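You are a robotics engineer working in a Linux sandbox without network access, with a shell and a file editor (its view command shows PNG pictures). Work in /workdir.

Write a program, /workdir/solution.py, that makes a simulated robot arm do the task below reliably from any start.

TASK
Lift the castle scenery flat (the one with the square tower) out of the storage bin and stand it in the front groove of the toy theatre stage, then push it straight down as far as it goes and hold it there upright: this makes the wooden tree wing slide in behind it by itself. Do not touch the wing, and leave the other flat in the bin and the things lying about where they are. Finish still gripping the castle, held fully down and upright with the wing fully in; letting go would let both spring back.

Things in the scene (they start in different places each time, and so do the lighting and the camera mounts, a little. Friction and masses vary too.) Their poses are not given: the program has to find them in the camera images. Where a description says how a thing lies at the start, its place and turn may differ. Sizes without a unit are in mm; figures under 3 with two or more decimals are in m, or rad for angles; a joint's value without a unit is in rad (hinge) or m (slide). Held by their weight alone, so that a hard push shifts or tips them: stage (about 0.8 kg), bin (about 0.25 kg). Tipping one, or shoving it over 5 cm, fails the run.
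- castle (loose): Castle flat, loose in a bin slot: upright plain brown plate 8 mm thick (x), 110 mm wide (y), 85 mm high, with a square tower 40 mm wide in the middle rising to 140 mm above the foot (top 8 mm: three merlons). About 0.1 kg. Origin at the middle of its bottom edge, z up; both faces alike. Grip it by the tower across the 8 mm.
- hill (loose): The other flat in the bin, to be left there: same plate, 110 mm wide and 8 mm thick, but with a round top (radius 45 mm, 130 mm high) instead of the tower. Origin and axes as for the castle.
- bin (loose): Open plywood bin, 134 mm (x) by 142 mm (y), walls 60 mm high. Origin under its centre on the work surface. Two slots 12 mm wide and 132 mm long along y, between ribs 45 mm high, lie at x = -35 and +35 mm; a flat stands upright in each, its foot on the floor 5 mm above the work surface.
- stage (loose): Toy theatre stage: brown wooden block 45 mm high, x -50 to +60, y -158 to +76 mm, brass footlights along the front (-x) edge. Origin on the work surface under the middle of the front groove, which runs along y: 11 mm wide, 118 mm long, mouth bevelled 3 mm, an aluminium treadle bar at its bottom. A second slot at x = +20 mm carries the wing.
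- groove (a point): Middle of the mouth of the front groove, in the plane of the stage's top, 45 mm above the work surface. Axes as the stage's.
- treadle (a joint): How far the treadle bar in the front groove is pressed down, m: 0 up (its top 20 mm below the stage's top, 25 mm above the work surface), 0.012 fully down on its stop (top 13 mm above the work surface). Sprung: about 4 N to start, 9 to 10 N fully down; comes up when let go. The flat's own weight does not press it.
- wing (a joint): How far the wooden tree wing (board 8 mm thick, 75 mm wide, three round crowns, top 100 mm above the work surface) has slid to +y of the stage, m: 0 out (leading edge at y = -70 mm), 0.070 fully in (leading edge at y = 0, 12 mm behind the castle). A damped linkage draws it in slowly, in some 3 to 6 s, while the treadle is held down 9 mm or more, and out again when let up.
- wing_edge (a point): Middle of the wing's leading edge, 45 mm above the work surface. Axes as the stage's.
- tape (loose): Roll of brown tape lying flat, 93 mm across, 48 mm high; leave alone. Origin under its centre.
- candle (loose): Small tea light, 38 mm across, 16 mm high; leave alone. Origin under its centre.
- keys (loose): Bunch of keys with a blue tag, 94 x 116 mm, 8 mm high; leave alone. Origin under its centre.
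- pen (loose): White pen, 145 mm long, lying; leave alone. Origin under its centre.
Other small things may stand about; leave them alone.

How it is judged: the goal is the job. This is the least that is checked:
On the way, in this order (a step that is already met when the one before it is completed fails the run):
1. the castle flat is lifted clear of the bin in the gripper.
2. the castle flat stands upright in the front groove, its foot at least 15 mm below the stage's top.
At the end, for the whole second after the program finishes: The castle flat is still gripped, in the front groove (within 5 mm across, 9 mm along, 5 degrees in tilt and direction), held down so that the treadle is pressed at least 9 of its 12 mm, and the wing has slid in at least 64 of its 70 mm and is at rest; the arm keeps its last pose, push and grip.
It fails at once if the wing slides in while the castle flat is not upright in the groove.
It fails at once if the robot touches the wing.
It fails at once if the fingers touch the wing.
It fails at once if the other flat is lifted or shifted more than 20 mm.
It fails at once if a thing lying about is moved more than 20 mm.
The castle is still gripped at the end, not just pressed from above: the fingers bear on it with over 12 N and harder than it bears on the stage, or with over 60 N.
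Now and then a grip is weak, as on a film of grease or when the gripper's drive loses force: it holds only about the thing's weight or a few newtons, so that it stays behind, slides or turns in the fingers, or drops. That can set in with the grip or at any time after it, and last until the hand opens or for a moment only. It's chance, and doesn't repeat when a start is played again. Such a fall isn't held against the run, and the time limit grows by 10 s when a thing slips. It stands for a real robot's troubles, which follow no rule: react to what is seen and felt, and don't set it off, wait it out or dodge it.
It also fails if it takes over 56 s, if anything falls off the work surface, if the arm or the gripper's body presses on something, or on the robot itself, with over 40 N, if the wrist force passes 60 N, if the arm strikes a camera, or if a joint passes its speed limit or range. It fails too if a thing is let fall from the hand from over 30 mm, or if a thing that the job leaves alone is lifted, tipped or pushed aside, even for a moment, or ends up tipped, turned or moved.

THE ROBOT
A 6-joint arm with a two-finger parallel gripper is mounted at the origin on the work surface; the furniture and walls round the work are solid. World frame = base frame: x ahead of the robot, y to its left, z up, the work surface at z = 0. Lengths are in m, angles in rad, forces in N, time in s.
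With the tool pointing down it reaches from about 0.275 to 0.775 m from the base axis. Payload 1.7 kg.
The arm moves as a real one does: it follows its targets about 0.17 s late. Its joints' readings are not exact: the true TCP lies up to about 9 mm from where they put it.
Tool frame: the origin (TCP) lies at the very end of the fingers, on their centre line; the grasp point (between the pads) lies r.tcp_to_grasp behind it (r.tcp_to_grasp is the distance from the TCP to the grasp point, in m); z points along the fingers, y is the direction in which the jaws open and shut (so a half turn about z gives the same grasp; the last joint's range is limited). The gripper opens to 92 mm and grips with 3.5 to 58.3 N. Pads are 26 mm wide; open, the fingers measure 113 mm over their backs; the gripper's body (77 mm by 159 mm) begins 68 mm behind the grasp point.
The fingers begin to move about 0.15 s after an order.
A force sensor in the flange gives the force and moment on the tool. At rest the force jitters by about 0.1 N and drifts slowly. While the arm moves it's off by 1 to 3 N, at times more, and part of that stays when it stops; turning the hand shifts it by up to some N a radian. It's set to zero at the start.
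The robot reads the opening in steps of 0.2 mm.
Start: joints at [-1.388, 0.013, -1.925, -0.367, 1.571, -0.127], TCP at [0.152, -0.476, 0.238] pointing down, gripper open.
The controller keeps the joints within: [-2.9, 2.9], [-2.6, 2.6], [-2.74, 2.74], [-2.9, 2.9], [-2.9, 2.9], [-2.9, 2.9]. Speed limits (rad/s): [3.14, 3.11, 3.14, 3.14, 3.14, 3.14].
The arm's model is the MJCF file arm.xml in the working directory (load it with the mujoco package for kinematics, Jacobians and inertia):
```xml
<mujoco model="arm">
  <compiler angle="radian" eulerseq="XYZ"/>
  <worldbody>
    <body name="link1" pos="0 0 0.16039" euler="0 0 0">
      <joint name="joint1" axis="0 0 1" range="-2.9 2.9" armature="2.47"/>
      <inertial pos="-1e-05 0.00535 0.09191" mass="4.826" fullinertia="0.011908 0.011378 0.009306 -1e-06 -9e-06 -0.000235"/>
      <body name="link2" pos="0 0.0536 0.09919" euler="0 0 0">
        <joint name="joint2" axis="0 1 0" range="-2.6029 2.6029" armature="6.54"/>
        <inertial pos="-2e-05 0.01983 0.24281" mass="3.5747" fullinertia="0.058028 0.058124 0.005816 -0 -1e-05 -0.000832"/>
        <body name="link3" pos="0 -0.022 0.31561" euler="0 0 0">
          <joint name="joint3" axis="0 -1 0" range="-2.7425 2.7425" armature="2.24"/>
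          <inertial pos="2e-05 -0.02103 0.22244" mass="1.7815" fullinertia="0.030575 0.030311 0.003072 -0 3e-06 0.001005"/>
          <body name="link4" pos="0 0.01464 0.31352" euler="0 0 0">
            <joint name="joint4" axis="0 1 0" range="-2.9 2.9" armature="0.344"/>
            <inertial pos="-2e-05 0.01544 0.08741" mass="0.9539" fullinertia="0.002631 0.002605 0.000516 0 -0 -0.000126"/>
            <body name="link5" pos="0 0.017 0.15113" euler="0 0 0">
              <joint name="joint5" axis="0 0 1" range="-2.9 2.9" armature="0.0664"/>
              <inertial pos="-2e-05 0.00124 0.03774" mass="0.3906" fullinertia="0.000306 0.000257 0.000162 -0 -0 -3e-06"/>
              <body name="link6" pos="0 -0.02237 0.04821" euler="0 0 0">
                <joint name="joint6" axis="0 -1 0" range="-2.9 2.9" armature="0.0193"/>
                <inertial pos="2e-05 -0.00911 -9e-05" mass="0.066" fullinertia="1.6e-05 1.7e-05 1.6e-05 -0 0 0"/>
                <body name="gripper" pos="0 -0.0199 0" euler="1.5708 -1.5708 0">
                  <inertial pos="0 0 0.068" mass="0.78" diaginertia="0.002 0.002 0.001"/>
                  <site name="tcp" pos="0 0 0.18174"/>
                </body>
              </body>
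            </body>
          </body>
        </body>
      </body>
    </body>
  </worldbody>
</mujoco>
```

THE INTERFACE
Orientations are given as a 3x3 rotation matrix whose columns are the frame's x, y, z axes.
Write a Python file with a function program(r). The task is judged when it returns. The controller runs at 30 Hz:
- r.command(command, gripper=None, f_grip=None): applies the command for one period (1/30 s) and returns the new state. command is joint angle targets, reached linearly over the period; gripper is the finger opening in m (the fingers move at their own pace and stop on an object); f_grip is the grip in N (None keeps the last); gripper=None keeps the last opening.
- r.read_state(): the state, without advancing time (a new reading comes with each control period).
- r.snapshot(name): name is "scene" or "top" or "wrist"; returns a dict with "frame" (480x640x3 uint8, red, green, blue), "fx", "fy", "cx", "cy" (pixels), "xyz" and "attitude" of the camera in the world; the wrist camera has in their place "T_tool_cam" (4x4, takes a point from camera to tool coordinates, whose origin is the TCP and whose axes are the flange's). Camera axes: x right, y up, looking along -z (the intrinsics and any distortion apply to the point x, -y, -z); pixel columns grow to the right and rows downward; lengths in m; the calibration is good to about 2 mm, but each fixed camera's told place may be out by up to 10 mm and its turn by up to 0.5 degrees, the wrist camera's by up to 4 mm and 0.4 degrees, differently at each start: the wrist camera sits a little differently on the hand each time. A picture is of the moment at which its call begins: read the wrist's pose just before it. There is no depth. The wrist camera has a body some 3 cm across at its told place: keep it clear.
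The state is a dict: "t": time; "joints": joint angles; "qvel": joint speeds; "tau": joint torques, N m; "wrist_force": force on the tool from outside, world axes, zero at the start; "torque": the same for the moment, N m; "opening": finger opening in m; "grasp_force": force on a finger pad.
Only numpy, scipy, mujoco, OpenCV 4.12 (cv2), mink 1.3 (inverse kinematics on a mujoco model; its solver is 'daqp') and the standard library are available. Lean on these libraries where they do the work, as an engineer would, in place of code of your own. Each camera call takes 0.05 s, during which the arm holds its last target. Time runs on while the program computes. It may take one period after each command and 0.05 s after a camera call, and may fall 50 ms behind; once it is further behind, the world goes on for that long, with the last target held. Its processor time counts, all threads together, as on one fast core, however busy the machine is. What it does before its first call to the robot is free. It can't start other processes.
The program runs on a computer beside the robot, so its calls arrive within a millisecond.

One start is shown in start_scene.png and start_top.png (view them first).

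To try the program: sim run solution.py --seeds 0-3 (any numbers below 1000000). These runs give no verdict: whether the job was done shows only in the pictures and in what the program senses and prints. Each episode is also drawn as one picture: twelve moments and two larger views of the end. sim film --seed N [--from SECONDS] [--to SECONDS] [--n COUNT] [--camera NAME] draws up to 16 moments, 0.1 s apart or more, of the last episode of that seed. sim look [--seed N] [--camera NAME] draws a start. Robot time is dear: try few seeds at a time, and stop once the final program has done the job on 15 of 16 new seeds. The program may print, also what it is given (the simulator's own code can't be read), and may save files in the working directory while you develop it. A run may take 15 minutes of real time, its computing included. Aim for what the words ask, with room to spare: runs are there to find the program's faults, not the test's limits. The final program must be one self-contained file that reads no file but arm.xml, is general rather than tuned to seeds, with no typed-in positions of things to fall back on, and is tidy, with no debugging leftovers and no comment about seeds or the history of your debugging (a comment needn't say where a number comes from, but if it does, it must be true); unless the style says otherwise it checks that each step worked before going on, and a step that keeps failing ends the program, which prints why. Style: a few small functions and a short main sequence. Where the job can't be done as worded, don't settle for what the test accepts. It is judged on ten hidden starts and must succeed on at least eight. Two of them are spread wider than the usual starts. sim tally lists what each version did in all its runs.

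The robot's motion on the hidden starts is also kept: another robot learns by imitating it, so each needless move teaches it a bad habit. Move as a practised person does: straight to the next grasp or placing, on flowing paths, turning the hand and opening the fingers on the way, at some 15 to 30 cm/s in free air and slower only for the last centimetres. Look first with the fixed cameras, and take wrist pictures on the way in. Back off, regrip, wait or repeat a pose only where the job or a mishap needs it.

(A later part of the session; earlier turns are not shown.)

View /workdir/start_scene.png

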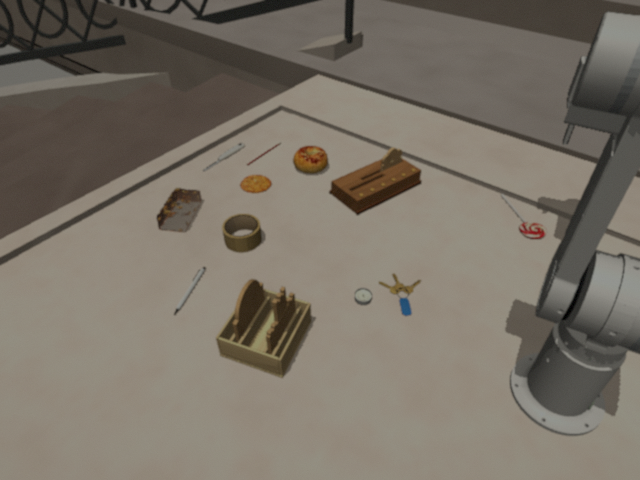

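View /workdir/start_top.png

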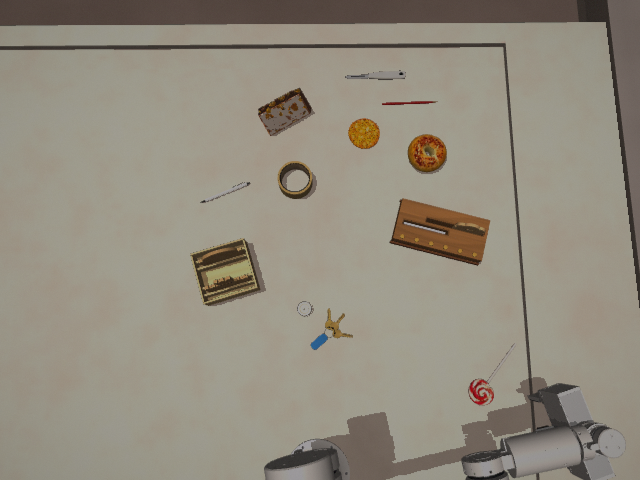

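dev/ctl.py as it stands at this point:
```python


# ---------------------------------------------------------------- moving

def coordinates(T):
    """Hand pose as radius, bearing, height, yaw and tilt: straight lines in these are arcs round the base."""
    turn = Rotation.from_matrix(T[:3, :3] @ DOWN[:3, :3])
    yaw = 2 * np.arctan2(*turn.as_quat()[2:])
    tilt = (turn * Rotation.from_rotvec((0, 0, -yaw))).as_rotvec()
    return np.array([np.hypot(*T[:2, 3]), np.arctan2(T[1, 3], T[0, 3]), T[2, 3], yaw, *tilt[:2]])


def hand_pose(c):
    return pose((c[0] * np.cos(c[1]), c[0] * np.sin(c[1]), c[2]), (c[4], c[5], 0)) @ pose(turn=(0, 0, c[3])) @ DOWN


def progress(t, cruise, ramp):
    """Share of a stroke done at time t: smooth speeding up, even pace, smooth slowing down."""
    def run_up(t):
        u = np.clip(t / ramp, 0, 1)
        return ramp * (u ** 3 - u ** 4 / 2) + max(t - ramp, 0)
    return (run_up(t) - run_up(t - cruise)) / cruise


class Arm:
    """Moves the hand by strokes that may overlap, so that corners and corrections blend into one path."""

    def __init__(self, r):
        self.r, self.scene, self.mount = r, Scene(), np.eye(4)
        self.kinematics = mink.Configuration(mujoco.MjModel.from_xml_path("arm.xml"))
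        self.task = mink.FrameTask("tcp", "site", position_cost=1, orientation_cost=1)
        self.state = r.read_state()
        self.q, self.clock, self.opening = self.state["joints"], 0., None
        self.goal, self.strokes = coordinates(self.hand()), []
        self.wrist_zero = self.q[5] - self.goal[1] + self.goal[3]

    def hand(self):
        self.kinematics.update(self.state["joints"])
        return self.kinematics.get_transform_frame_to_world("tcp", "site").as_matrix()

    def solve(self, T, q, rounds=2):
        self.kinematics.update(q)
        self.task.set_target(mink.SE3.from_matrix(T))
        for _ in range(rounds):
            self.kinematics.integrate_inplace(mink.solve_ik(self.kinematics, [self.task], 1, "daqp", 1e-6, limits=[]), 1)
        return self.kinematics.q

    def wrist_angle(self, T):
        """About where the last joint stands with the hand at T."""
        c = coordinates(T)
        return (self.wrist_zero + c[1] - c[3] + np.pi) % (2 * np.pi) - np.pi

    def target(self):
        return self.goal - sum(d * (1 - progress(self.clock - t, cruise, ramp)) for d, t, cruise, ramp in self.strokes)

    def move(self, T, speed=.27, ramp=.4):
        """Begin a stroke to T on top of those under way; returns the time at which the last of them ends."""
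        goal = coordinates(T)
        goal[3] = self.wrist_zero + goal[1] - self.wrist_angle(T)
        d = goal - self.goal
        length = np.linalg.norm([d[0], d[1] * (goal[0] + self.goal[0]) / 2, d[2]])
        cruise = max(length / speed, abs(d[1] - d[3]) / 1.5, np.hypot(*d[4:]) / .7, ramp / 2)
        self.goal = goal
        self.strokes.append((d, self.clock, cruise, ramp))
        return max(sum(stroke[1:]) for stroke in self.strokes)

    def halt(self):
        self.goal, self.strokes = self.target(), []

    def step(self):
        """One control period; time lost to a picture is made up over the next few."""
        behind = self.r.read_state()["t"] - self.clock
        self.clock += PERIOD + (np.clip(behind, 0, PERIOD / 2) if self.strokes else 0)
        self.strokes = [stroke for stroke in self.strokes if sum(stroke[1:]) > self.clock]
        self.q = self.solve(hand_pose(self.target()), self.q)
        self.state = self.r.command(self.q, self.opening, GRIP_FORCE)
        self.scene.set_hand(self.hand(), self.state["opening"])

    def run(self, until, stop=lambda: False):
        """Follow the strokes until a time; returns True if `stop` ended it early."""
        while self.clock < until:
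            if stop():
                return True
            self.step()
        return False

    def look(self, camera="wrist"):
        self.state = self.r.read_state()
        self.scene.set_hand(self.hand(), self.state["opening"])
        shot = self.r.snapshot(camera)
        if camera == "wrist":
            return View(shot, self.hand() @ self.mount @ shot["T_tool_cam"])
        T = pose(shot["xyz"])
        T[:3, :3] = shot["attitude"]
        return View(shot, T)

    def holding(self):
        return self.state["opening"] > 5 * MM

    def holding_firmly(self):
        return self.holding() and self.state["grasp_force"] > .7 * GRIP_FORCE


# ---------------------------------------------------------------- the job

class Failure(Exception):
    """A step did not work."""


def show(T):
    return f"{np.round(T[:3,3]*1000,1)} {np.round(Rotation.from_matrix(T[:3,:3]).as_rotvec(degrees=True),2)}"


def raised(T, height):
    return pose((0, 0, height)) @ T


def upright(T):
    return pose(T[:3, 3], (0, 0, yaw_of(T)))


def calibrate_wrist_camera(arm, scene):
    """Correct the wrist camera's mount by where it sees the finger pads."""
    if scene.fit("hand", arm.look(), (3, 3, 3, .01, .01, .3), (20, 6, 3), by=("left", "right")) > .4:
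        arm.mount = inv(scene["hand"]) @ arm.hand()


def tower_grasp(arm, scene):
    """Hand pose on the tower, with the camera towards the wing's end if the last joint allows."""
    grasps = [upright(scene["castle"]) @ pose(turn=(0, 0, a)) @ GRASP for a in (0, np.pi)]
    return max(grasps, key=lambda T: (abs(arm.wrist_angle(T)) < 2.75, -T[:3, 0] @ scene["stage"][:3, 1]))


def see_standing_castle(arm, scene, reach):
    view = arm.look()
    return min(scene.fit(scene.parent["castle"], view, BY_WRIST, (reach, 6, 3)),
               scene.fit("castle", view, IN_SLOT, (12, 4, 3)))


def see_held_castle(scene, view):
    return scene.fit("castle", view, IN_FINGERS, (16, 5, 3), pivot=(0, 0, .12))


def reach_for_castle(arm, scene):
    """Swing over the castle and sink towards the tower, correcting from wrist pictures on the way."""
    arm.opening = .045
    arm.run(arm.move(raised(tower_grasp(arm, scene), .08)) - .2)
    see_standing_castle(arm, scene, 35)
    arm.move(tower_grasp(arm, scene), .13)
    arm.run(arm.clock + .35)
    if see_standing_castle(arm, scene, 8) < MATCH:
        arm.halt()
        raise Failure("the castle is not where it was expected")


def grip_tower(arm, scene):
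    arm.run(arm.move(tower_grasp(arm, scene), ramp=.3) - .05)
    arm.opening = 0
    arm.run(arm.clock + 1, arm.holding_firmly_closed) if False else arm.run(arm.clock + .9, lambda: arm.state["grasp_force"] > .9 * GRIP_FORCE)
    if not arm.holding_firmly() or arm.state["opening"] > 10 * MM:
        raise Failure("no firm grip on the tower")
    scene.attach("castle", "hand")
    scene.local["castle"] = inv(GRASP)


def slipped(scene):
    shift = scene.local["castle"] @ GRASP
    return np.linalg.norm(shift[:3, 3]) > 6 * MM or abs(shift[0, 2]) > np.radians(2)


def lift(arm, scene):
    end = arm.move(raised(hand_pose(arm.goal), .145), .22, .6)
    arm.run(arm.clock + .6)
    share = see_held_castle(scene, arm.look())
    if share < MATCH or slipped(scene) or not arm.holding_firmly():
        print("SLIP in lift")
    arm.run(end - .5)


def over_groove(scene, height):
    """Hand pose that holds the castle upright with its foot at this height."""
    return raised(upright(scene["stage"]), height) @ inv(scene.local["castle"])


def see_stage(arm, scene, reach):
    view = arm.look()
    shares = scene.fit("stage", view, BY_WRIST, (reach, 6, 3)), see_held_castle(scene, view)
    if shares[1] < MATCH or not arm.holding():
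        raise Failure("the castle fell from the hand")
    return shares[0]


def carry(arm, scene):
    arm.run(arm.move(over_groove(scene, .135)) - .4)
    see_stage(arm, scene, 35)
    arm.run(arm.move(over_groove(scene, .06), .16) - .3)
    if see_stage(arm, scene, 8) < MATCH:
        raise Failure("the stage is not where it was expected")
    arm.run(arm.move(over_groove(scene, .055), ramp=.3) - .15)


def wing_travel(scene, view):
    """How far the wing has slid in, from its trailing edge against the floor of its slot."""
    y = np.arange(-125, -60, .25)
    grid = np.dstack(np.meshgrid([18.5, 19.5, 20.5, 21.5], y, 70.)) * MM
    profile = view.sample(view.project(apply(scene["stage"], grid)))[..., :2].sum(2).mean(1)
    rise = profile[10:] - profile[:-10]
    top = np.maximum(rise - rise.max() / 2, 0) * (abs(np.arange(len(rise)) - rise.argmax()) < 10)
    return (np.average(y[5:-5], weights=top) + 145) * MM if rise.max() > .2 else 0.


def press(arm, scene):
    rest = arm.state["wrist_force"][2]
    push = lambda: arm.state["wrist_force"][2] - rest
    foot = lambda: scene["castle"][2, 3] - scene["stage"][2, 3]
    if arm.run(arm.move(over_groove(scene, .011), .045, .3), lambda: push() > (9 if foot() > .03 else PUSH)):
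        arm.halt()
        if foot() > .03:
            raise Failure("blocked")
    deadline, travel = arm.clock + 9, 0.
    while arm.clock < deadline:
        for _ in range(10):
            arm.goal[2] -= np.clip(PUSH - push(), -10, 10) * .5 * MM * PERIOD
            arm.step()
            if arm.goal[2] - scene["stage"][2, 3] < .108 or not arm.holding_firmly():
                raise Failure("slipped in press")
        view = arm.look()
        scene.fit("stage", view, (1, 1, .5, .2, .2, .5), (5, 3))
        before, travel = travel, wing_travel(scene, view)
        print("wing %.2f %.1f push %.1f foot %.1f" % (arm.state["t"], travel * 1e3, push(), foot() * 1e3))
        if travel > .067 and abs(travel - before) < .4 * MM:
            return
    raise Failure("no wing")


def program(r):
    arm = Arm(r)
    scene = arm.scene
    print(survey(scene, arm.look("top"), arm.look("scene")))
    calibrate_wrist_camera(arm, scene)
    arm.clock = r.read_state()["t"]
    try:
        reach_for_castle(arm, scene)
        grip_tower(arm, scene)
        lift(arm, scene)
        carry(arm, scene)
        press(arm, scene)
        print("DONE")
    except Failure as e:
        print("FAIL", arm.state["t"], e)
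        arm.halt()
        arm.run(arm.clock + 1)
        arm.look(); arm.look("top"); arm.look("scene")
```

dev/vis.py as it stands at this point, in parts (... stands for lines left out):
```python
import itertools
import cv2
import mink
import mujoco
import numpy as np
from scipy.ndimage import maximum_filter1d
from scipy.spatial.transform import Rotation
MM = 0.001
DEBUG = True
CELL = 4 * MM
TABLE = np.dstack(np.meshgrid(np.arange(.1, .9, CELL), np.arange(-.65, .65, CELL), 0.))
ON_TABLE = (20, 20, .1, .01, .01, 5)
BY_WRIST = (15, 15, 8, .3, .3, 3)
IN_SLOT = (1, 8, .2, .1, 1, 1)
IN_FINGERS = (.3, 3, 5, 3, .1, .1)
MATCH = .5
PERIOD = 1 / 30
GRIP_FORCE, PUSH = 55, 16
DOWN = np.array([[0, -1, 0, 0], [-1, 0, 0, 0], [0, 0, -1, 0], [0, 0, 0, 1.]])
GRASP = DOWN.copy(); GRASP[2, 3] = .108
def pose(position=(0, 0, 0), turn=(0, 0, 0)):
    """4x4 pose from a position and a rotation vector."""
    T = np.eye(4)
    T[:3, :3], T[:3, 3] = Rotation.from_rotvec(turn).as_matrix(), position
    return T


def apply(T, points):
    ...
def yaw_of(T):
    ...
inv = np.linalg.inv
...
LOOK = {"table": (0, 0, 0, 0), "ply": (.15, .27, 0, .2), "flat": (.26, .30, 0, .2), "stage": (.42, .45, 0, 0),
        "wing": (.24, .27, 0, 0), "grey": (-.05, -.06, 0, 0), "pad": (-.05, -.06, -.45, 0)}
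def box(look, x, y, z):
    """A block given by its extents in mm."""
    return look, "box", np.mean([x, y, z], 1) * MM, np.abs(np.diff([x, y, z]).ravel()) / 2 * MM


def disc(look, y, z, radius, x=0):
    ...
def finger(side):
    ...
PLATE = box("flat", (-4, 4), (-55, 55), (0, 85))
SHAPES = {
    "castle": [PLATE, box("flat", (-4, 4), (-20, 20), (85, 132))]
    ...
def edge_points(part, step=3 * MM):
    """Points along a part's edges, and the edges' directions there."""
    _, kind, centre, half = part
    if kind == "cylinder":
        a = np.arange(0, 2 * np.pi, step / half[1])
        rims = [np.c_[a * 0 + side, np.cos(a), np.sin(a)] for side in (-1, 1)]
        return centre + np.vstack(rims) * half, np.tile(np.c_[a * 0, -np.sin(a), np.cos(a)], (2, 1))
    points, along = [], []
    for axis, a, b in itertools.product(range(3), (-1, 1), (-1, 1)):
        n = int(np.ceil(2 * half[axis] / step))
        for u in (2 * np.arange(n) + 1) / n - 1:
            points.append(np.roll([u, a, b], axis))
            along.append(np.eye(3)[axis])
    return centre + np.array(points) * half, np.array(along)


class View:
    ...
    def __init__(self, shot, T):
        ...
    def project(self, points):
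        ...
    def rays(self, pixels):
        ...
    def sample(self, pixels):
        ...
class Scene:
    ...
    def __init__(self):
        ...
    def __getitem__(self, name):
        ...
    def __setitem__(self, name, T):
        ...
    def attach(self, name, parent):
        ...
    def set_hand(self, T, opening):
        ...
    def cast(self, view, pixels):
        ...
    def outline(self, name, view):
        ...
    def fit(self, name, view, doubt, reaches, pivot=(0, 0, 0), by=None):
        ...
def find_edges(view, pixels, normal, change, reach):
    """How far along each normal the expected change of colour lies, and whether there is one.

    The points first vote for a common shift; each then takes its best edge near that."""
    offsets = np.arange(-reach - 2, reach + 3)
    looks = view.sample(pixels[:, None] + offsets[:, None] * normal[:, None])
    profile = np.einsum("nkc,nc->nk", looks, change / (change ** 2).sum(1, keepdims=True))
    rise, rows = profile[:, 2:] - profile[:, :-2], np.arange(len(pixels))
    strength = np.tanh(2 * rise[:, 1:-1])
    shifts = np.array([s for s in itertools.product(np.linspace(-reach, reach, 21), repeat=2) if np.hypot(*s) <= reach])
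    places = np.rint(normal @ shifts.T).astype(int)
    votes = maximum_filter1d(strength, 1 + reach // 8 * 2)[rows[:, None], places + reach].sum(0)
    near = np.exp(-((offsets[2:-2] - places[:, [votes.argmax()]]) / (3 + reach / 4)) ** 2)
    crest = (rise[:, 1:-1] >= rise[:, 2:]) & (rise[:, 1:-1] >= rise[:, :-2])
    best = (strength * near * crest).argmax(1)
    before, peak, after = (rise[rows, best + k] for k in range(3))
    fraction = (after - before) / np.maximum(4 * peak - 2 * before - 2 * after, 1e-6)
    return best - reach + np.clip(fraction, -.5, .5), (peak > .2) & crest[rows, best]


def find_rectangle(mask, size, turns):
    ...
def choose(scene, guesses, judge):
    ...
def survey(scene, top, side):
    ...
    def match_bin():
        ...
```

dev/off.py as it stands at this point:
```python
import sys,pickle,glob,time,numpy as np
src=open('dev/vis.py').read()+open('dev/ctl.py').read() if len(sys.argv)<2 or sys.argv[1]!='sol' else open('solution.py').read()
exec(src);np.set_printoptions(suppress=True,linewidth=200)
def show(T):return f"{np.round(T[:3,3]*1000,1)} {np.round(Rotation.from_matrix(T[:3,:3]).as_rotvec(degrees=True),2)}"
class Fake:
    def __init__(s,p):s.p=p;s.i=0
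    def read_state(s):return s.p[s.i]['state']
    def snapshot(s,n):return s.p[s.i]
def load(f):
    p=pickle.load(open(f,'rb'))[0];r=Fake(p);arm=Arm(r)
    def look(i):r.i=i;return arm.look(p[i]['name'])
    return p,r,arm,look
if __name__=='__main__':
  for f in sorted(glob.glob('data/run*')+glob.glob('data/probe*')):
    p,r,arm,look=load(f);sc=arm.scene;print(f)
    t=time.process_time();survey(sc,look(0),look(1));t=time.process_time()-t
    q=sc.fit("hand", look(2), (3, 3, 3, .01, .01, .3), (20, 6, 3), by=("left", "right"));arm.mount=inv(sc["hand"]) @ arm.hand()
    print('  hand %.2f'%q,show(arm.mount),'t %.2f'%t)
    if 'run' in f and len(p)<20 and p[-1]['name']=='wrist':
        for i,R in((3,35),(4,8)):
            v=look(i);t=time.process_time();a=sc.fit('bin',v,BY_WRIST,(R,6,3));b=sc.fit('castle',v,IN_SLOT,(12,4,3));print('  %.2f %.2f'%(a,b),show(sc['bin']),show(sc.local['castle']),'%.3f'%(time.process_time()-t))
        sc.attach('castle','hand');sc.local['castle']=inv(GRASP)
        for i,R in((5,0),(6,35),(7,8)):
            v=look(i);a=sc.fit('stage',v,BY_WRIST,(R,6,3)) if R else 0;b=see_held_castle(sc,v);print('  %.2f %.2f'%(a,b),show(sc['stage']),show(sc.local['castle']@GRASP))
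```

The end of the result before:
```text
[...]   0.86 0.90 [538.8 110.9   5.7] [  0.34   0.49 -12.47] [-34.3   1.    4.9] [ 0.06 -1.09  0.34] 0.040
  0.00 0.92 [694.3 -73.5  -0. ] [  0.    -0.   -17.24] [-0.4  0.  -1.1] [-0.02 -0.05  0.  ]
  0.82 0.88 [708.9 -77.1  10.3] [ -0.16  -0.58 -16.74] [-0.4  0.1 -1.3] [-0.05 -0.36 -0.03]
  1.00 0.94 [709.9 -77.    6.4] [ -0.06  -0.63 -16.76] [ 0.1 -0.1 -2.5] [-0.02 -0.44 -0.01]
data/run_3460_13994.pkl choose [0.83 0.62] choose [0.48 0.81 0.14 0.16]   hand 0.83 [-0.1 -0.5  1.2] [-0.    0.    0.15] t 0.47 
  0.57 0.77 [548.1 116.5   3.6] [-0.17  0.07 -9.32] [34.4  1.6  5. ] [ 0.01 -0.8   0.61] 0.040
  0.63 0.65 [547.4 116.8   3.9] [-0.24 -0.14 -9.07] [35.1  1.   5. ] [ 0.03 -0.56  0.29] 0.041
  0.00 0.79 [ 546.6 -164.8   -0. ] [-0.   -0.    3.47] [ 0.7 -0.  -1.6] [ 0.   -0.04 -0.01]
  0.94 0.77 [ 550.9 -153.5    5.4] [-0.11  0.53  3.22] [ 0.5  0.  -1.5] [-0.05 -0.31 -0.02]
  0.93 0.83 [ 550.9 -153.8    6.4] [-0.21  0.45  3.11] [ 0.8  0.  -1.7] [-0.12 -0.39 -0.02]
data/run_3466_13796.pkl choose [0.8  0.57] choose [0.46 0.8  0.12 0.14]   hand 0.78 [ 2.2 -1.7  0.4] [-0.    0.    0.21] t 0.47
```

```bash
cd /workdir; cat > solution.py <<'E'
"""Take the castle flat from the bin, stand it in the stage's front groove and hold it down until the wing is in.

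Things are located by matching block models of them to colour edges: first in the fixed cameras, then in
wrist pictures taken on the way. The push is force controlled. A castle that slips is gripped again.
"""
import itertools

import cv2
import mink
import mujoco
import numpy as np
from numpy.linalg import inv, norm
from scipy.ndimage import maximum_filter1d
from scipy.spatial.transform import Rotation

MM, PERIOD = 0.001, 1 / 30
GRIP_FORCE, PUSH = 55, 16               # N; the treadle needs 10 N, the rest holds it on its stop
TRIES = 5
MATCH = .45                             # least share of an outline that must be found in a picture
FOOT_IN_BIN, FOOT_CARRIED, FOOT_OVER_MOUTH, FOOT_ON_TREADLE, FOOT_DOWN = .005, .15, .056, .025, .013
LOWEST_TCP = .112                       # over the stage; the wing's top is at 0.100

# How unsure a pose is along (mm) and about (degrees) the thing's own axes.
ON_TABLE = (20, 20, .1, .01, .01, 5)
BY_WRIST = (15, 15, 8, .1, .1, 3)
STANDING = (1, 8, .2, .1, 1.5, 1)
IN_FINGERS = (.3, 3, 6, 3, .1, .1)
CAMERA_MOUNT = (3, 3, 3, .01, .01, .3)

DOWN = np.array([[0, -1, 0, 0], [-1, 0, 0, 0], [0, 0, -1, 0], [0, 0, 0, 1.]])


class Failure(Exception):
    """A step did not work."""


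def pose(position=(0, 0, 0), turn=(0, 0, 0)):
    """4x4 pose from a position and a rotation vector."""
    T = np.eye(4)
    T[:3, :3], T[:3, 3] = Rotation.from_rotvec(turn).as_matrix(), position
    return T


def apply(T, points):
    return points @ T[:3, :3].T + T[:3, 3]


def turned(T, angle):
    return T @ pose(turn=(0, 0, angle))


def raised(T, height):
    return pose((0, 0, height)) @ T


def upright(T):
    return pose(T[:3, 3], (0, 0, np.arctan2(-T[0, 1], T[1, 1])))


GRASP = raised(DOWN, .108)              # the hand in the castle's frame: 32 mm of tower between the fingers


# ---------------------------------------------------------------- models

# log(red/green), log(green/blue) and scaled log(brightness) of each material, against the table's.
LOOK = {"table": (0, 0, 0), "ply": (.15, .27, 0), "flat": (.26, .30, 0), "stage": (.42, .45, 0),
        "wing": (.24, .27, 0), "brass": (.17, .80, 0), "grey": (-.05, -.06, 0), "pad": (-.05, -.06, -.45)}


def box(look, x, y, z):
    """A block given by its extents in mm."""
    return look, "box", np.mean([x, y, z], 1) * MM, abs(np.diff([x, y, z]).ravel()) / 2 * MM


def disc(look, centre, radius):
    """A round board, 8 mm thick along x."""
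    return look, "disc", np.array(centre) * MM, np.array([4, radius, radius]) * MM


def finger(side):
    return [box("pad", (-12, 12), (0, side * 2.7), (-50, -3)),
            box("grey", (-13, 13), (side * 2.7, side * 9), (-80, 0)),
            box("grey", (-13, 13), (side * 9, side * 13), (-80, -25))]


PLATE = box("flat", (-4, 4), (-55, 55), (0, 85))
SHAPES = {
    "castle": [PLATE, box("flat", (-4, 4), (-20, 20), (85, 132))]
    + [box("flat", (-4, 4), (y - 4.5, y + 4.5), (132, 140)) for y in (-15.5, 0, 15.5)]
    + [box("flat", (-4, 4), (y - 4, y + 4), (85, 92)) for y in (-47.5, -31.5, 31.5, 47.5)],
    "hill": [PLATE, disc("flat", (0, 0, 85), 45)],
    "bin": [box("ply", (-67, 67), (-71, 71), (0, 5))]
    + [box("ply", (s * 62, s * 67), (-71, 71), (0, 60)) for s in (-1, 1)]
    + [box("ply", (-67, 67), (s * 66, s * 71), (0, 60)) for s in (-1, 1)]
    + [box("ply", (x - 2, x + 2), (-66, 66), (5, 45)) for x in (-43, -27, 27, 43)],
    "stage": [box("stage", x, (-158, 76), (0, 45)) for x in ((-50, -5.5), (5.5, 14.5), (25.5, 60))]
    + [box("stage", (-5.5, 5.5), y, (0, 45)) for y in ((-158, -59), (59, 76))]
    + [box("stage", (14.5, 25.5), y, (0, 45)) for y in ((-158, -148), (3, 76))]
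    + [box("stage", x, (-161, 79), (0, 8)) for x in ((-54, -50), (60, 66))]
    + [box("stage", (-54, 66), y, (0, 8)) for y in ((-161, -158), (76, 79))]
    + [box("grey", (-4.7, 4.7), (-58, 58), (20, 25))],
    "lights": [box("brass", (-45, -35), (y - 5, y + 5), (45, 48)) for y in np.linspace(-136.5, 54.5, 6)],
    "wing": [box("wing", (16, 24), (-145, -70), (10, 75)), disc("wing", (20, -107.5, 77), 23)],
    "hand": [box("grey", (-20, 20), (-80, 80), (-150, -79))], "left": finger(-1), "right": finger(1),
}
SHADED = ("castle", "hill", "left", "right")    # too like their background in colour: brightness counts too


def edge_points(part, step=3 * MM):
    """Points along a part's edges, and the edges' directions there."""
    _, kind, centre, half = part
    if kind == "disc":
        a = np.arange(0, 2 * np.pi, step / half[1])
        rims = [np.c_[a * 0 + side, np.cos(a), np.sin(a)] for side in (-1, 1)]
        return centre + np.vstack(rims) * half, np.tile(np.c_[a * 0, -np.sin(a), np.cos(a)], (2, 1))
    points, along = [], []
    for axis, a, b in itertools.product(range(3), (-1, 1), (-1, 1)):
        n = int(np.ceil(2 * half[axis] / step))
        points += [np.roll([(2 * i + 1) / n - 1, a, b], axis) for i in range(n)]
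        along += [np.eye(3)[axis]] * n
    return centre + np.array(points) * half, np.array(along)


# ---------------------------------------------------------------- seeing

class View:
    """A picture, as colour ratios that shadows hardly change, with its camera's pose."""

    def __init__(self, shot, T):
        self.T, self.focal, self.centre = T, np.array([shot["fx"], -shot["fy"]]), np.array([shot["cx"], shot["cy"]])
        logs = cv2.log(cv2.GaussianBlur(shot["frame"].astype(np.float32), (3, 3), 0) + 5)
        self.looks = cv2.transform(logs, np.array([[1, -1, 0], [0, 1, -1], [0, .3, 0]]))

    def project(self, points):
        p = apply(inv(self.T), points)
        return self.centre + self.focal * p[..., :2] / np.maximum(-p[..., 2:], MM)

    def rays(self, pixels):
        rays = np.c_[(pixels - self.centre) / self.focal, -np.ones(len(pixels))] @ self.T[:3, :3].T
        return rays / norm(rays, axis=1, keepdims=True)

    def sample(self, pixels):
        return cv2.remap(self.looks, pixels.astype(np.float32), None, cv2.INTER_LINEAR,
                         borderMode=cv2.BORDER_REPLICATE)

    def find_edges(self, pixels, normal, change, reach):
        """How far along each normal the expected change of look lies, and whether there is one.

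        The points first vote for a common shift; each then takes its best edge near that."""
        offsets, rows = np.arange(-reach - 2, reach + 3), np.arange(len(pixels))
        looks = self.sample(pixels[:, None] + offsets[:, None] * normal[:, None])
        profile = np.einsum("nkc,nc->nk", looks, change / (change ** 2).sum(1, keepdims=True))
        rise = profile[:, 2:] - profile[:, :-2]
        strength, crest = np.tanh(2 * rise[:, 1:-1]), rise[:, 1:-1] >= np.maximum(rise[:, 2:], rise[:, :-2])
        shifts = np.mgrid[-1:1:21j, -1:1:21j].reshape(2, -1)
        places = np.rint(reach * normal @ shifts[:, norm(shifts, axis=0) <= 1]).astype(int)
        votes = maximum_filter1d(strength, 1 + reach // 8 * 2)[rows[:, None], places + reach].sum(0)
        near = np.exp(-((offsets[2:-2] - places[:, [votes.argmax()]]) / (3 + reach / 4)) ** 2)
        best = (strength * crest * near).argmax(1)
        before, peak, after = (rise[rows, best + k] for k in range(3))
        fraction = (after - before) / np.maximum(4 * peak - 2 * before - 2 * after, 1e-6)
        return best - reach + np.clip(fraction, -.5, .5), (peak > .2) & crest[rows, best]


class Scene:
    """Where the things are believed to be: scene[name] is a pose in the world, and moves with its parent's."""

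    def __init__(self):
        spec, looks = mujoco.MjSpec(), []
        for name, parts in SHAPES.items():
            body = spec.worldbody.add_body(name=name, mocap=True)
            for look, kind, centre, half in parts:
                if kind == "box":
                    body.add_geom(type=mujoco.mjtGeom.mjGEOM_BOX, pos=centre, size=half)
                else:
                    body.add_geom(type=mujoco.mjtGeom.mjGEOM_CYLINDER, pos=centre, size=half[[1, 0, 2]],
                                  quat=[1, 0, 1, 0])
                looks.append(LOOK[look])
        self.model, self.looks = spec.compile(), np.array(looks + [LOOK["table"]])
        self.data = mujoco.MjData(self.model)
        self.edges = {name: [np.vstack(a) for a in zip(*map(edge_points, parts))] for name, parts in SHAPES.items()}
        self.parent = dict(castle="bin", hill="bin", wing="stage", lights="stage", left="hand", right="hand")
        self.local = {name: np.eye(4) for name in SHAPES}

    def __getitem__(self, name):
        return self[self.parent.get(name)] @ self.local[name] if name else np.eye(4)

    def __setitem__(self, name, T):
        self.local[name] = inv(self[self.parent.get(name)]) @ T

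    def put_castle(self, parent, local):
        self.parent["castle"], self.local["castle"] = parent, local

    def castle_in(self, name):
        return inv(self[name]) @ self["castle"]

    def cast(self, view, pixels):
        """What the models would show at each pixel (side faces are darker), and how far away it is."""
        n = len(pixels)
        part, distance, facing = np.empty(n, np.int32), np.empty(n), np.zeros((n, 3))
        mujoco.mj_multiRay(self.model, self.data, view.T[:3, 3].copy(), view.rays(pixels).ravel(), None, 1, -1,
                           part, distance, facing.ravel(), n, 10)
        looks = self.looks[part]
        looks[:, 2] -= .2 * (part >= 0) * (1 - np.clip(facing[:, 2], 0, 1))
        return looks, np.where(part < 0, np.inf, distance)

    def outline(self, name, view):
        """A thing's visible edge points at which the look changes: points, image normals, expected change."""
        for i, T in enumerate(self[body] for body in SHAPES):
            self.data.mocap_pos[i] = T[:3, 3]
            mujoco.mju_mat2Quat(self.data.mocap_quat[i], T[:3, :3].ravel())
        mujoco.mj_kinematics(self.model, self.data)
        mujoco.mj_comPos(self.model, self.data)
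        points, along = apply(self[name], self.edges[name][0]), self.edges[name][1] @ self[name][:3, :3].T
        pixels = view.project(points)
        keep = np.flatnonzero(((pixels > 4) & (pixels < (635, 475))).all(1))
        keep = keep[self.cast(view, pixels[keep])[1] > norm(points[keep] - view.T[:3, 3], axis=1) - MM]
        points, pixels = points[keep], pixels[keep]
        normal = (view.project(points + along[keep] * MM) - pixels) @ [[0, 1], [-1, 0]]
        normal /= norm(normal, axis=1, keepdims=True) + 1e-9
        change = self.cast(view, pixels + .3 * normal)[0] - self.cast(view, pixels - .3 * normal)[0]
        change[:, 2] *= (name in SHADED) & (norm(change[:, :2], axis=1) < .22)
        keep = norm(change, axis=1) > (.1 if name in SHADED else .15)
        return points[keep], normal[keep], change[keep]

    def fit(self, name, view, doubt, reaches, pivot=(0, 0, 0), by=None):
        """Refine a thing's pose from its outline (or from those of its parts `by`); returns the share found.

        Turns are about `pivot`. There is one round for each of `reaches`, the search distance in pixels."""
        doubt = np.r_[np.array(doubt[:3]) * MM, np.radians(doubt[3:])]
        frame = start = self[name] @ pose(pivot)
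        x = np.zeros(6)
        for i, reach in enumerate(reaches):
            if i != 1:
                points, normal, change = map(np.vstack, zip(*(self.outline(part, view) for part in by or [name])))
                points = apply(inv(frame), points)
            if len(points) < 12:
                return 0.
            pixels = view.project(apply(frame, points))
            gap, found = view.find_edges(pixels, normal, change, reach)
            nudged = (view.project(apply(frame @ pose(e[:3], e[3:]), points)) for e in np.eye(6) * 1e-5)
            J = np.stack([((p - pixels) * normal).sum(1) / 1e-5 for p in nudged], 1)
            step = np.zeros(6)
            for scale in np.geomspace(reach, max(.8, reach / 8), 5):
                weighted = J.T * found / (1 + ((gap - J @ step) / scale) ** 2) ** 2
                step = np.linalg.solve(weighted @ J + np.diag(doubt ** -2), weighted @ gap - x / doubt ** 2)
            x += step
            frame = start @ pose(x[:3], x[3:])
            self[name] = frame @ inv(pose(pivot))
        return np.mean(found & (abs(gap - J @ step) < 1.2))

    def choose(self, guesses, match):
        """Refine each guess (a dict of local poses) with `match` and keep the best; returns its share."""
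        before, results = self.local, []
        for guess in guesses:
            self.local = {**before, **guess}
            results.append((match(), self.local))
        share, self.local = max(results, key=lambda result: result[0])
        return share


def find_rectangle(mask, grid, size, degrees):
    """The pose on the table at which a rectangle best covers a mask given on a grid of table points."""
    u, v = np.mgrid[-36:37, -36:37] * (grid[1, 0, 0] - grid[0, 0, 0])
    best = (-np.inf,)
    for a in np.radians(degrees):
        outside = np.maximum(abs(u * np.cos(a) + v * np.sin(a)) - size[0] / 2,
                             abs(v * np.cos(a) - u * np.sin(a)) - size[1] / 2)
        body, rim = outside < 0, (outside >= 0) & (outside < .015)
        score = cv2.filter2D(mask, -1, body / body.sum() - rim / rim.sum())
        best = max(best, (score.max(), score.argmax(), a))
    return pose(grid.reshape(-1, 3)[best[1]], (0, 0, best[2]))


def survey(scene, top, side):
    """Find the red-brown stage, the yellowish bin and the castle's slot with the two fixed cameras."""
    grid = np.mgrid[.1:.9:.004, -.65:.65:.004, 0:1][..., 0].transpose(1, 2, 0)
    looks = top.sample(top.project(grid + (0, 0, .04)))
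    looks -= np.median(looks, (0, 1))
    red, yellow = np.clip((looks[..., 0] - .1) / .12, 0, 1), np.clip((looks[..., 1] - .04) / .1, 0, 1)
    block = find_rectangle(red, grid, (.114, .236), range(-90, 90, 6))
    yellow[(abs(apply(inv(block), grid)[..., :2]) < (.065, .125)).all(2)] = 0
    square = find_rectangle(yellow, grid, (.142, .142), range(-45, 45, 6))

    def match(name, parts, doubt):
        """Each camera has its own error, so the thing is fitted to each afresh and its parts are judged."""
        guess, shares = scene[name], []
        for view in (side, top):
            scene[name] = guess
            scene.fit(name, view, ON_TABLE, (12, 4, 2))
            shares += [scene.fit(part, view, doubt, (4, 2)) for part in parts]
        return np.mean(shares)

    stages = [dict(stage=turned(block, a) @ pose((-.005, .041, 0))) for a in (0, np.pi)]
    bins = [dict(bin=turned(square, a), castle=pose((x, 0, FOOT_IN_BIN)), hill=pose((-x, 0, FOOT_IN_BIN)))
            for a in (0, np.pi / 2) for x in (-.035, .035)]
    if scene.choose(stages, lambda: match("stage", ("wing", "lights"), [.01] * 6)) < .25:
        raise Failure("the stage was not found")
    if scene.choose(bins, lambda: match("bin", ("castle", "hill"), STANDING)) < .35:
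        raise Failure("the bin with its flats was not found")


def wing_travel(scene, view):
    """How far the wing is in, from its trailing edge against the floor of its slot (0 if that is not seen)."""
    y = np.arange(-125, -60, .25)
    strip = np.dstack(np.meshgrid([18.5, 19.5, 20.5, 21.5], y, 70.)) * MM
    brownness = view.sample(view.project(apply(scene["stage"], strip)))[..., :2].sum(2).mean(1)
    rise = brownness[10:] - brownness[:-10]
    crest = np.maximum(rise - rise.max() / 2, 0) * (abs(np.arange(len(rise)) - rise.argmax()) < 10)
    return (np.average(y[5:-5], weights=crest) + 145) * MM if rise.max() > .2 else 0.


# ---------------------------------------------------------------- moving

def coordinates(T):
    """Hand pose as radius, bearing, height, yaw and tilt: straight lines in these are arcs round the base."""
    turn = Rotation.from_matrix((T @ DOWN)[:3, :3])
    yaw = 2 * np.arctan2(*turn.as_quat(canonical=True)[2:])
    tilt = (turn * Rotation.from_rotvec((0, 0, -yaw))).as_rotvec()
    return np.array([np.hypot(*T[:2, 3]), np.arctan2(T[1, 3], T[0, 3]), T[2, 3], yaw, *tilt[:2]])


def hand_pose(c):
    return turned(pose((c[0] * np.cos(c[1]), c[0] * np.sin(c[1]), c[2]), (c[4], c[5], 0)), c[3]) @ DOWN


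def progress(t, cruise, ramp):
    """Share of a stroke done at time t: smooth speeding up, even pace, smooth slowing down."""
    def run_up(t):
        u = np.clip(t / ramp, 0, 1)
        return ramp * (u ** 3 - u ** 4 / 2) + max(t - ramp, 0)
    return (run_up(t) - run_up(t - cruise)) / cruise


class Arm:
    """Moves the hand by strokes that may overlap, so that corners and corrections blend into one path."""

    def __init__(self, scene):
        self.kinematics = mink.Configuration(mujoco.MjModel.from_xml_path("arm.xml"))
        self.task = mink.FrameTask("tcp", "site", position_cost=1, orientation_cost=1)
        self.scene, self.mount, self.strokes, self.opening = scene, np.eye(4), [], None
        self.clock, self.free_force = 0., 0.

    def connect(self, r):
        self.r = r
        self.sense(r.read_state())
        self.q, self.goal = self.state["joints"], coordinates(self.hand)
        self.wrist_zero = self.q[5] - self.goal[1] + self.goal[3]

    def sense(self, state):
        self.kinematics.update(state["joints"])
        self.state, self.hand = state, self.kinematics.get_transform_frame_to_world("tcp", "site").as_matrix()
        half = state["opening"] / 2
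        self.scene.local.update(hand=self.hand, left=pose((0, -half, 0)), right=pose((0, half, 0)))

    def wrist_angle(self, T):
        """About where the last joint stands with the hand at T."""
        c = coordinates(T)
        return (self.wrist_zero + c[1] - c[3] + np.pi) % (2 * np.pi) - np.pi

    def target(self):
        return self.goal - sum(d * (1 - progress(self.clock - t, cruise, ramp)) for d, t, cruise, ramp in self.strokes)

    def move(self, T, speed=.27, ramp=.4):
        """Begin a stroke to T on top of those under way; returns the time at which the last of them ends."""
        goal = coordinates(T)
        goal[3] = self.wrist_zero + goal[1] - self.wrist_angle(T)
        d = goal - self.goal
        length = norm([d[0], d[1] * (goal[0] + self.goal[0]) / 2, d[2]])
        cruise = max(length / speed, abs(d[1] - d[3]) / 1.5, ramp / 2)
        if not self.strokes:
            self.clock = self.r.read_state()["t"]
        self.goal = goal
        self.strokes.append((d, self.clock, cruise, ramp))
        return max(sum(stroke[1:]) for stroke in self.strokes)

    def halt(self):
        self.goal, self.strokes = self.target(), []

    def step(self):
        """One control period; time lost to a picture is made up over the next few."""
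        self.clock += PERIOD + np.clip(self.r.read_state()["t"] - self.clock, 0, PERIOD / 2)
        self.strokes = [stroke for stroke in self.strokes if sum(stroke[1:]) > self.clock]
        self.kinematics.update(self.q)
        self.task.set_target(mink.SE3.from_matrix(hand_pose(self.target())))
        for _ in range(2):
            self.kinematics.integrate_inplace(mink.solve_ik(self.kinematics, [self.task], 1, "daqp", 1e-5), 1)
        self.q = self.kinematics.q
        self.sense(self.r.command(self.q, self.opening, GRIP_FORCE))
        if self.hand[2, 3] > .17:
            self.free_force += .15 * (self.state["wrist_force"][2] - self.free_force)

    def run(self, until, stop=lambda: False):
        """Follow the strokes until a time; returns True if `stop` ended it early."""
        while self.clock < until:
            if stop():
                return True
            self.step()
        return False

    def look(self, camera="wrist"):
        self.sense(self.r.read_state())
        shot = self.r.snapshot(camera)
        if camera == "wrist":
            return View(shot, self.hand @ self.mount @ shot["T_tool_cam"])
        T = pose(shot["xyz"])
        T[:3, :3] = shot["attitude"]
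        return View(shot, T)

    def calibrate_camera(self):
        """Correct the wrist camera's mount by where it sees the finger pads."""
        if self.scene.fit("hand", self.look(), CAMERA_MOUNT, (20, 6, 3), by=("left", "right")) > MATCH:
            self.mount = inv(self.scene["hand"]) @ self.hand

    def push(self):
        """Downward push, against the force that was last read in free air."""
        return self.state["wrist_force"][2] - self.free_force

    def holding(self):
        return 5 * MM < self.state["opening"] < 11 * MM

    def holding_firmly(self):
        return self.holding() and self.state["grasp_force"] > .7 * GRIP_FORCE


# ---------------------------------------------------------------- the job

def tower_grasp(arm, scene):
    """The hand on the tower, its camera towards the wing's end of the stage if the last joint allows."""
    grasps = [turned(scene["castle"], a) @ GRASP for a in (0, np.pi)]
    return max(grasps, key=lambda T: (abs(arm.wrist_angle(T)) < 2.7, -T[:3, 0] @ scene["stage"][:3, 1]))


def over_groove(scene, foot):
    """The hand pose that holds the castle upright in line with the groove, its foot at this height."""
    return raised(upright(scene["stage"]), foot) @ inv(scene.local["castle"])


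def in_groove(scene):
    T = scene.castle_in("stage")
    return (abs(T[:3, 3]) < (.004, .008, .035)).all() and min(T[0, 0], T[2, 2]) > np.cos(np.radians(4))


def see_standing_castle(arm, scene, reach):
    view = arm.look()
    return min(scene.fit(scene.parent["castle"], view, BY_WRIST, (reach, 6, 3)),
               scene.fit("castle", view, STANDING, (12, 4, 3)))


def see_held_castle(arm, scene, view):
    """Update how the castle sits in the fingers, searching further if it is not where it was."""
    def match():
        return scene.fit("castle", view, IN_FINGERS, (12, 5, 3), pivot=(0, 0, .12))
    slid = [dict(castle=inv(raised(GRASP, z))) for z in (-.02, -.01, 0, .01, .02)]
    if not arm.holding() or (match() < .7 and scene.choose(slid, match) < MATCH):
        raise Failure("the castle has left the hand")


def see_stage(arm, scene, reach):
    view = arm.look()
    share = scene.fit("stage", view, BY_WRIST, (reach, 6, 3))
    see_held_castle(arm, scene, view)
    return share


def reach_for_castle(arm, scene):
    """Swing over the castle and start down, correcting from wrist pictures on the way."""
    arm.opening = .045
    arm.run(arm.move(raised(tower_grasp(arm, scene), .08)) - .2)
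    see_standing_castle(arm, scene, 35)
    arm.move(tower_grasp(arm, scene), .13)
    arm.run(arm.clock + .35)


def grip_tower(arm, scene):
    if see_standing_castle(arm, scene, 8) < MATCH:
        raise Failure("the castle is not standing where it was expected")
    arm.run(arm.move(tower_grasp(arm, scene), .1, .3) - .05)
    arm.opening = 0
    if not arm.run(arm.clock + .9, arm.holding_firmly):
        raise Failure("no firm grip on the tower")
    scene.put_castle("hand", inv(GRASP))


def lift(arm, scene):
    """Draw the castle up out of its slot, checking early that it comes along."""
    end = arm.move(raised(hand_pose(arm.goal), FOOT_CARRIED - FOOT_IN_BIN), .22, .6)
    arm.run(arm.clock + .55)
    see_held_castle(arm, scene, arm.look())
    if norm((scene.local["castle"] @ GRASP)[:3, 3]) > 7 * MM or not arm.holding_firmly():
        raise Failure("the castle slipped as it was lifted")
    if arm.run(end - .5, lambda: not arm.holding()):
        raise Failure("the castle has left the hand")


def carry(arm, scene):
    """Bring the castle's foot to just over the groove, correcting from wrist pictures on the way."""
    if arm.run(arm.move(over_groove(scene, FOOT_CARRIED)) - .4, lambda: not arm.holding()):
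        raise Failure("the castle has left the hand")
    see_stage(arm, scene, 35)
    arm.run(arm.move(over_groove(scene, FOOT_OVER_MOUTH), .17) - .35)


def insert(arm, scene):
    """Lower the castle through the groove's mouth and on to the treadle's stop."""
    if see_stage(arm, scene, 8) < MATCH:
        raise Failure("the stage is not where it was expected")
    arm.run(arm.move(over_groove(scene, FOOT_OVER_MOUTH), ramp=.3) - .15)
    press(arm, scene)


def press(arm, scene):
    def at_mouth():
        return scene.castle_in("stage")[2, 3] > FOOT_ON_TREADLE + .005

    end = arm.move(over_groove(scene, FOOT_DOWN - .002), .045, .3)
    arm.run(end, lambda: arm.push() > (9 if at_mouth() else PUSH) or too_low(arm, scene))
    arm.halt()
    if at_mouth():
        raise Failure("the castle's foot caught on the groove's mouth")


def too_low(arm, scene):
    return arm.hand[2, 3] - scene["stage"][2, 3] < LOWEST_TCP


def hold_down(arm, scene):
    """Keep up the push until the wing is seen fully in and at rest."""
    deadline, travel = arm.state["t"] + 9, 0.
    while arm.state["t"] < deadline:
        for _ in range(10):
            arm.goal[2] -= np.clip(PUSH - arm.push(), -10, 10) * .7 * MM * PERIOD
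            arm.step()
            if too_low(arm, scene) or not arm.holding_firmly():
                raise Failure("the castle slipped under the push")
        view = arm.look()
        scene.fit("stage", view, (1, 1, .1, .1, .1, .5), (5, 3))
        before, travel = travel, wing_travel(scene, view)
        if travel > .067 and abs(travel - before) < .5 * MM and arm.push() > PUSH - 3:
            see_held_castle(arm, scene, view)
            if not in_groove(scene):
                raise Failure("the castle is askew in the groove")
            return
    raise Failure("the wing did not come in")


def recover(arm, scene):
    raise Failure("no recovery")


def program(r):
    scene = Scene()
    arm = Arm(scene)
    arm.connect(r)
    try:
        survey(scene, arm.look("top"), arm.look("scene"))
        arm.calibrate_camera()
        for step in (reach_for_castle, grip_tower, lift, carry, insert, hold_down):
            step(arm, scene)
        print("The castle is held down in the groove and the wing is in.")
    except Failure as why:
        print("Stopped:", why, arm.state["t"])
        arm.halt()
        arm.run(arm.clock + 1)
        arm.look(); arm.look("top"); arm.look("scene")
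E
cat > dev/off.py <<'E'
import sys,pickle,glob,time,numpy as np
exec(open('solution.py').read());np.set_printoptions(suppress=True,linewidth=200)
def show(T):return f"{np.round(T[:3,3]*1000,1)} {np.round(Rotation.from_matrix(T[:3,:3]).as_rotvec(degrees=True),2)}"
class Fake:
    def __init__(s,p):s.p=p;s.i=0
    def read_state(s):return s.p[s.i]['state']
    def snapshot(s,n):return s.p[s.i]
def load(f):
    p=pickle.load(open(f,'rb'))[0];r=Fake(p);arm=Arm(Scene());arm.connect(r)
    def look(i):r.i=i;return arm.look(p[i]['name'])
    return p,r,arm,look
_ch=Scene.choose
def ch(self,g,m):
    L=[]
    def mm():L.append(m());return L[-1]
    q=_ch(self,g,mm);print(np.round(L,2),end=' ');return q
Scene.choose=ch
if __name__=='__main__':
  for f in sorted(glob.glob('data/run*')+glob.glob('data/probe*')):
    p,r,arm,look=load(f);sc=arm.scene;print(f,end=' ')
    t=time.process_time();survey(sc,look(0),look(1));t=time.process_time()-t
    q=sc.fit("hand", look(2), (3, 3, 3, .01, .01, .3), (20, 6, 3), by=("left", "right"));arm.mount=inv(sc["hand"]) @ arm.hand
    print('  hand %.2f'%q,np.round(arm.mount[:3,3]*1e3,1),'t %.2f'%t,'yaw %.0f %.0f'%tuple(np.degrees(np.arctan2(sc[n][1,0],sc[n][0,0])) for n in('stage','bin')))
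    if 'run' in f and len(sys.argv)>1 and p[-1]['name']=='wrist':
        for i,R in((3,35),(4,8)):
            v=look(i);t=time.process_time();a=sc.fit('bin',v,BY_WRIST,(R,6,3));b=sc.fit('castle',v,STANDING,(12,4,3));print('  %.2f %.2f'%(a,b),show(sc['bin']),show(sc.local['castle']),show(sc['castle']@pose((0,0,.12))),'%.3f'%(time.process_time()-t))
E
python dev/off.py v
```

```text
data/probe_3075_13914.pkl [0.61 0.11] [0.48 0.73 0.22 0.22]   hand 0.60 [ 2.  -0.4 -1.5] t 0.29 yaw 4 -19
data/probe_3127_13632.pkl [0.59 0.05] [0.45 0.76 0.2  0.15]   hand 0.64 [ 0.7  2.4 -2.8] t 0.28 yaw -18 -17
data/probe_3131_13757.pkl [0.51 0.07] [0.8  0.43 0.2  0.18]   hand 0.66 [-1.8  1.4 -1.4] t 0.27 yaw -18 5
data/probe_3151_13886.pkl [0.51 0.21] [0.74 0.36 0.13 0.19]   hand 0.64 [-0.4 -1.8 -1.9] t 0.28 yaw -4 3
data/probe_3166_13987.pkl [0.52 0.23] [0.75 0.42 0.21 0.21]   hand 0.66 [-1.9 -3.1  0.9] t 0.27 yaw -1 -26
data/probe_3172_13891.pkl [0.56 0.08] [0.49 0.83 0.18 0.16]   hand 0.64 [0.2 1.3 0.5] t 0.27 yaw 8 14
data/probe_3190_13908.pkl [0.21 0.07] 
Traceback (most recent call last):
  File "/workdir/dev/off.py", line 21, in <module>
    t=time.process_time();survey(sc,look(0),look(1));t=time.process_time()-t
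                          ~~~~~~^^^^^^^^^^^^^^^^^^^^
  File "<string>", line 298, in survey
Failure: the stage was not found
```

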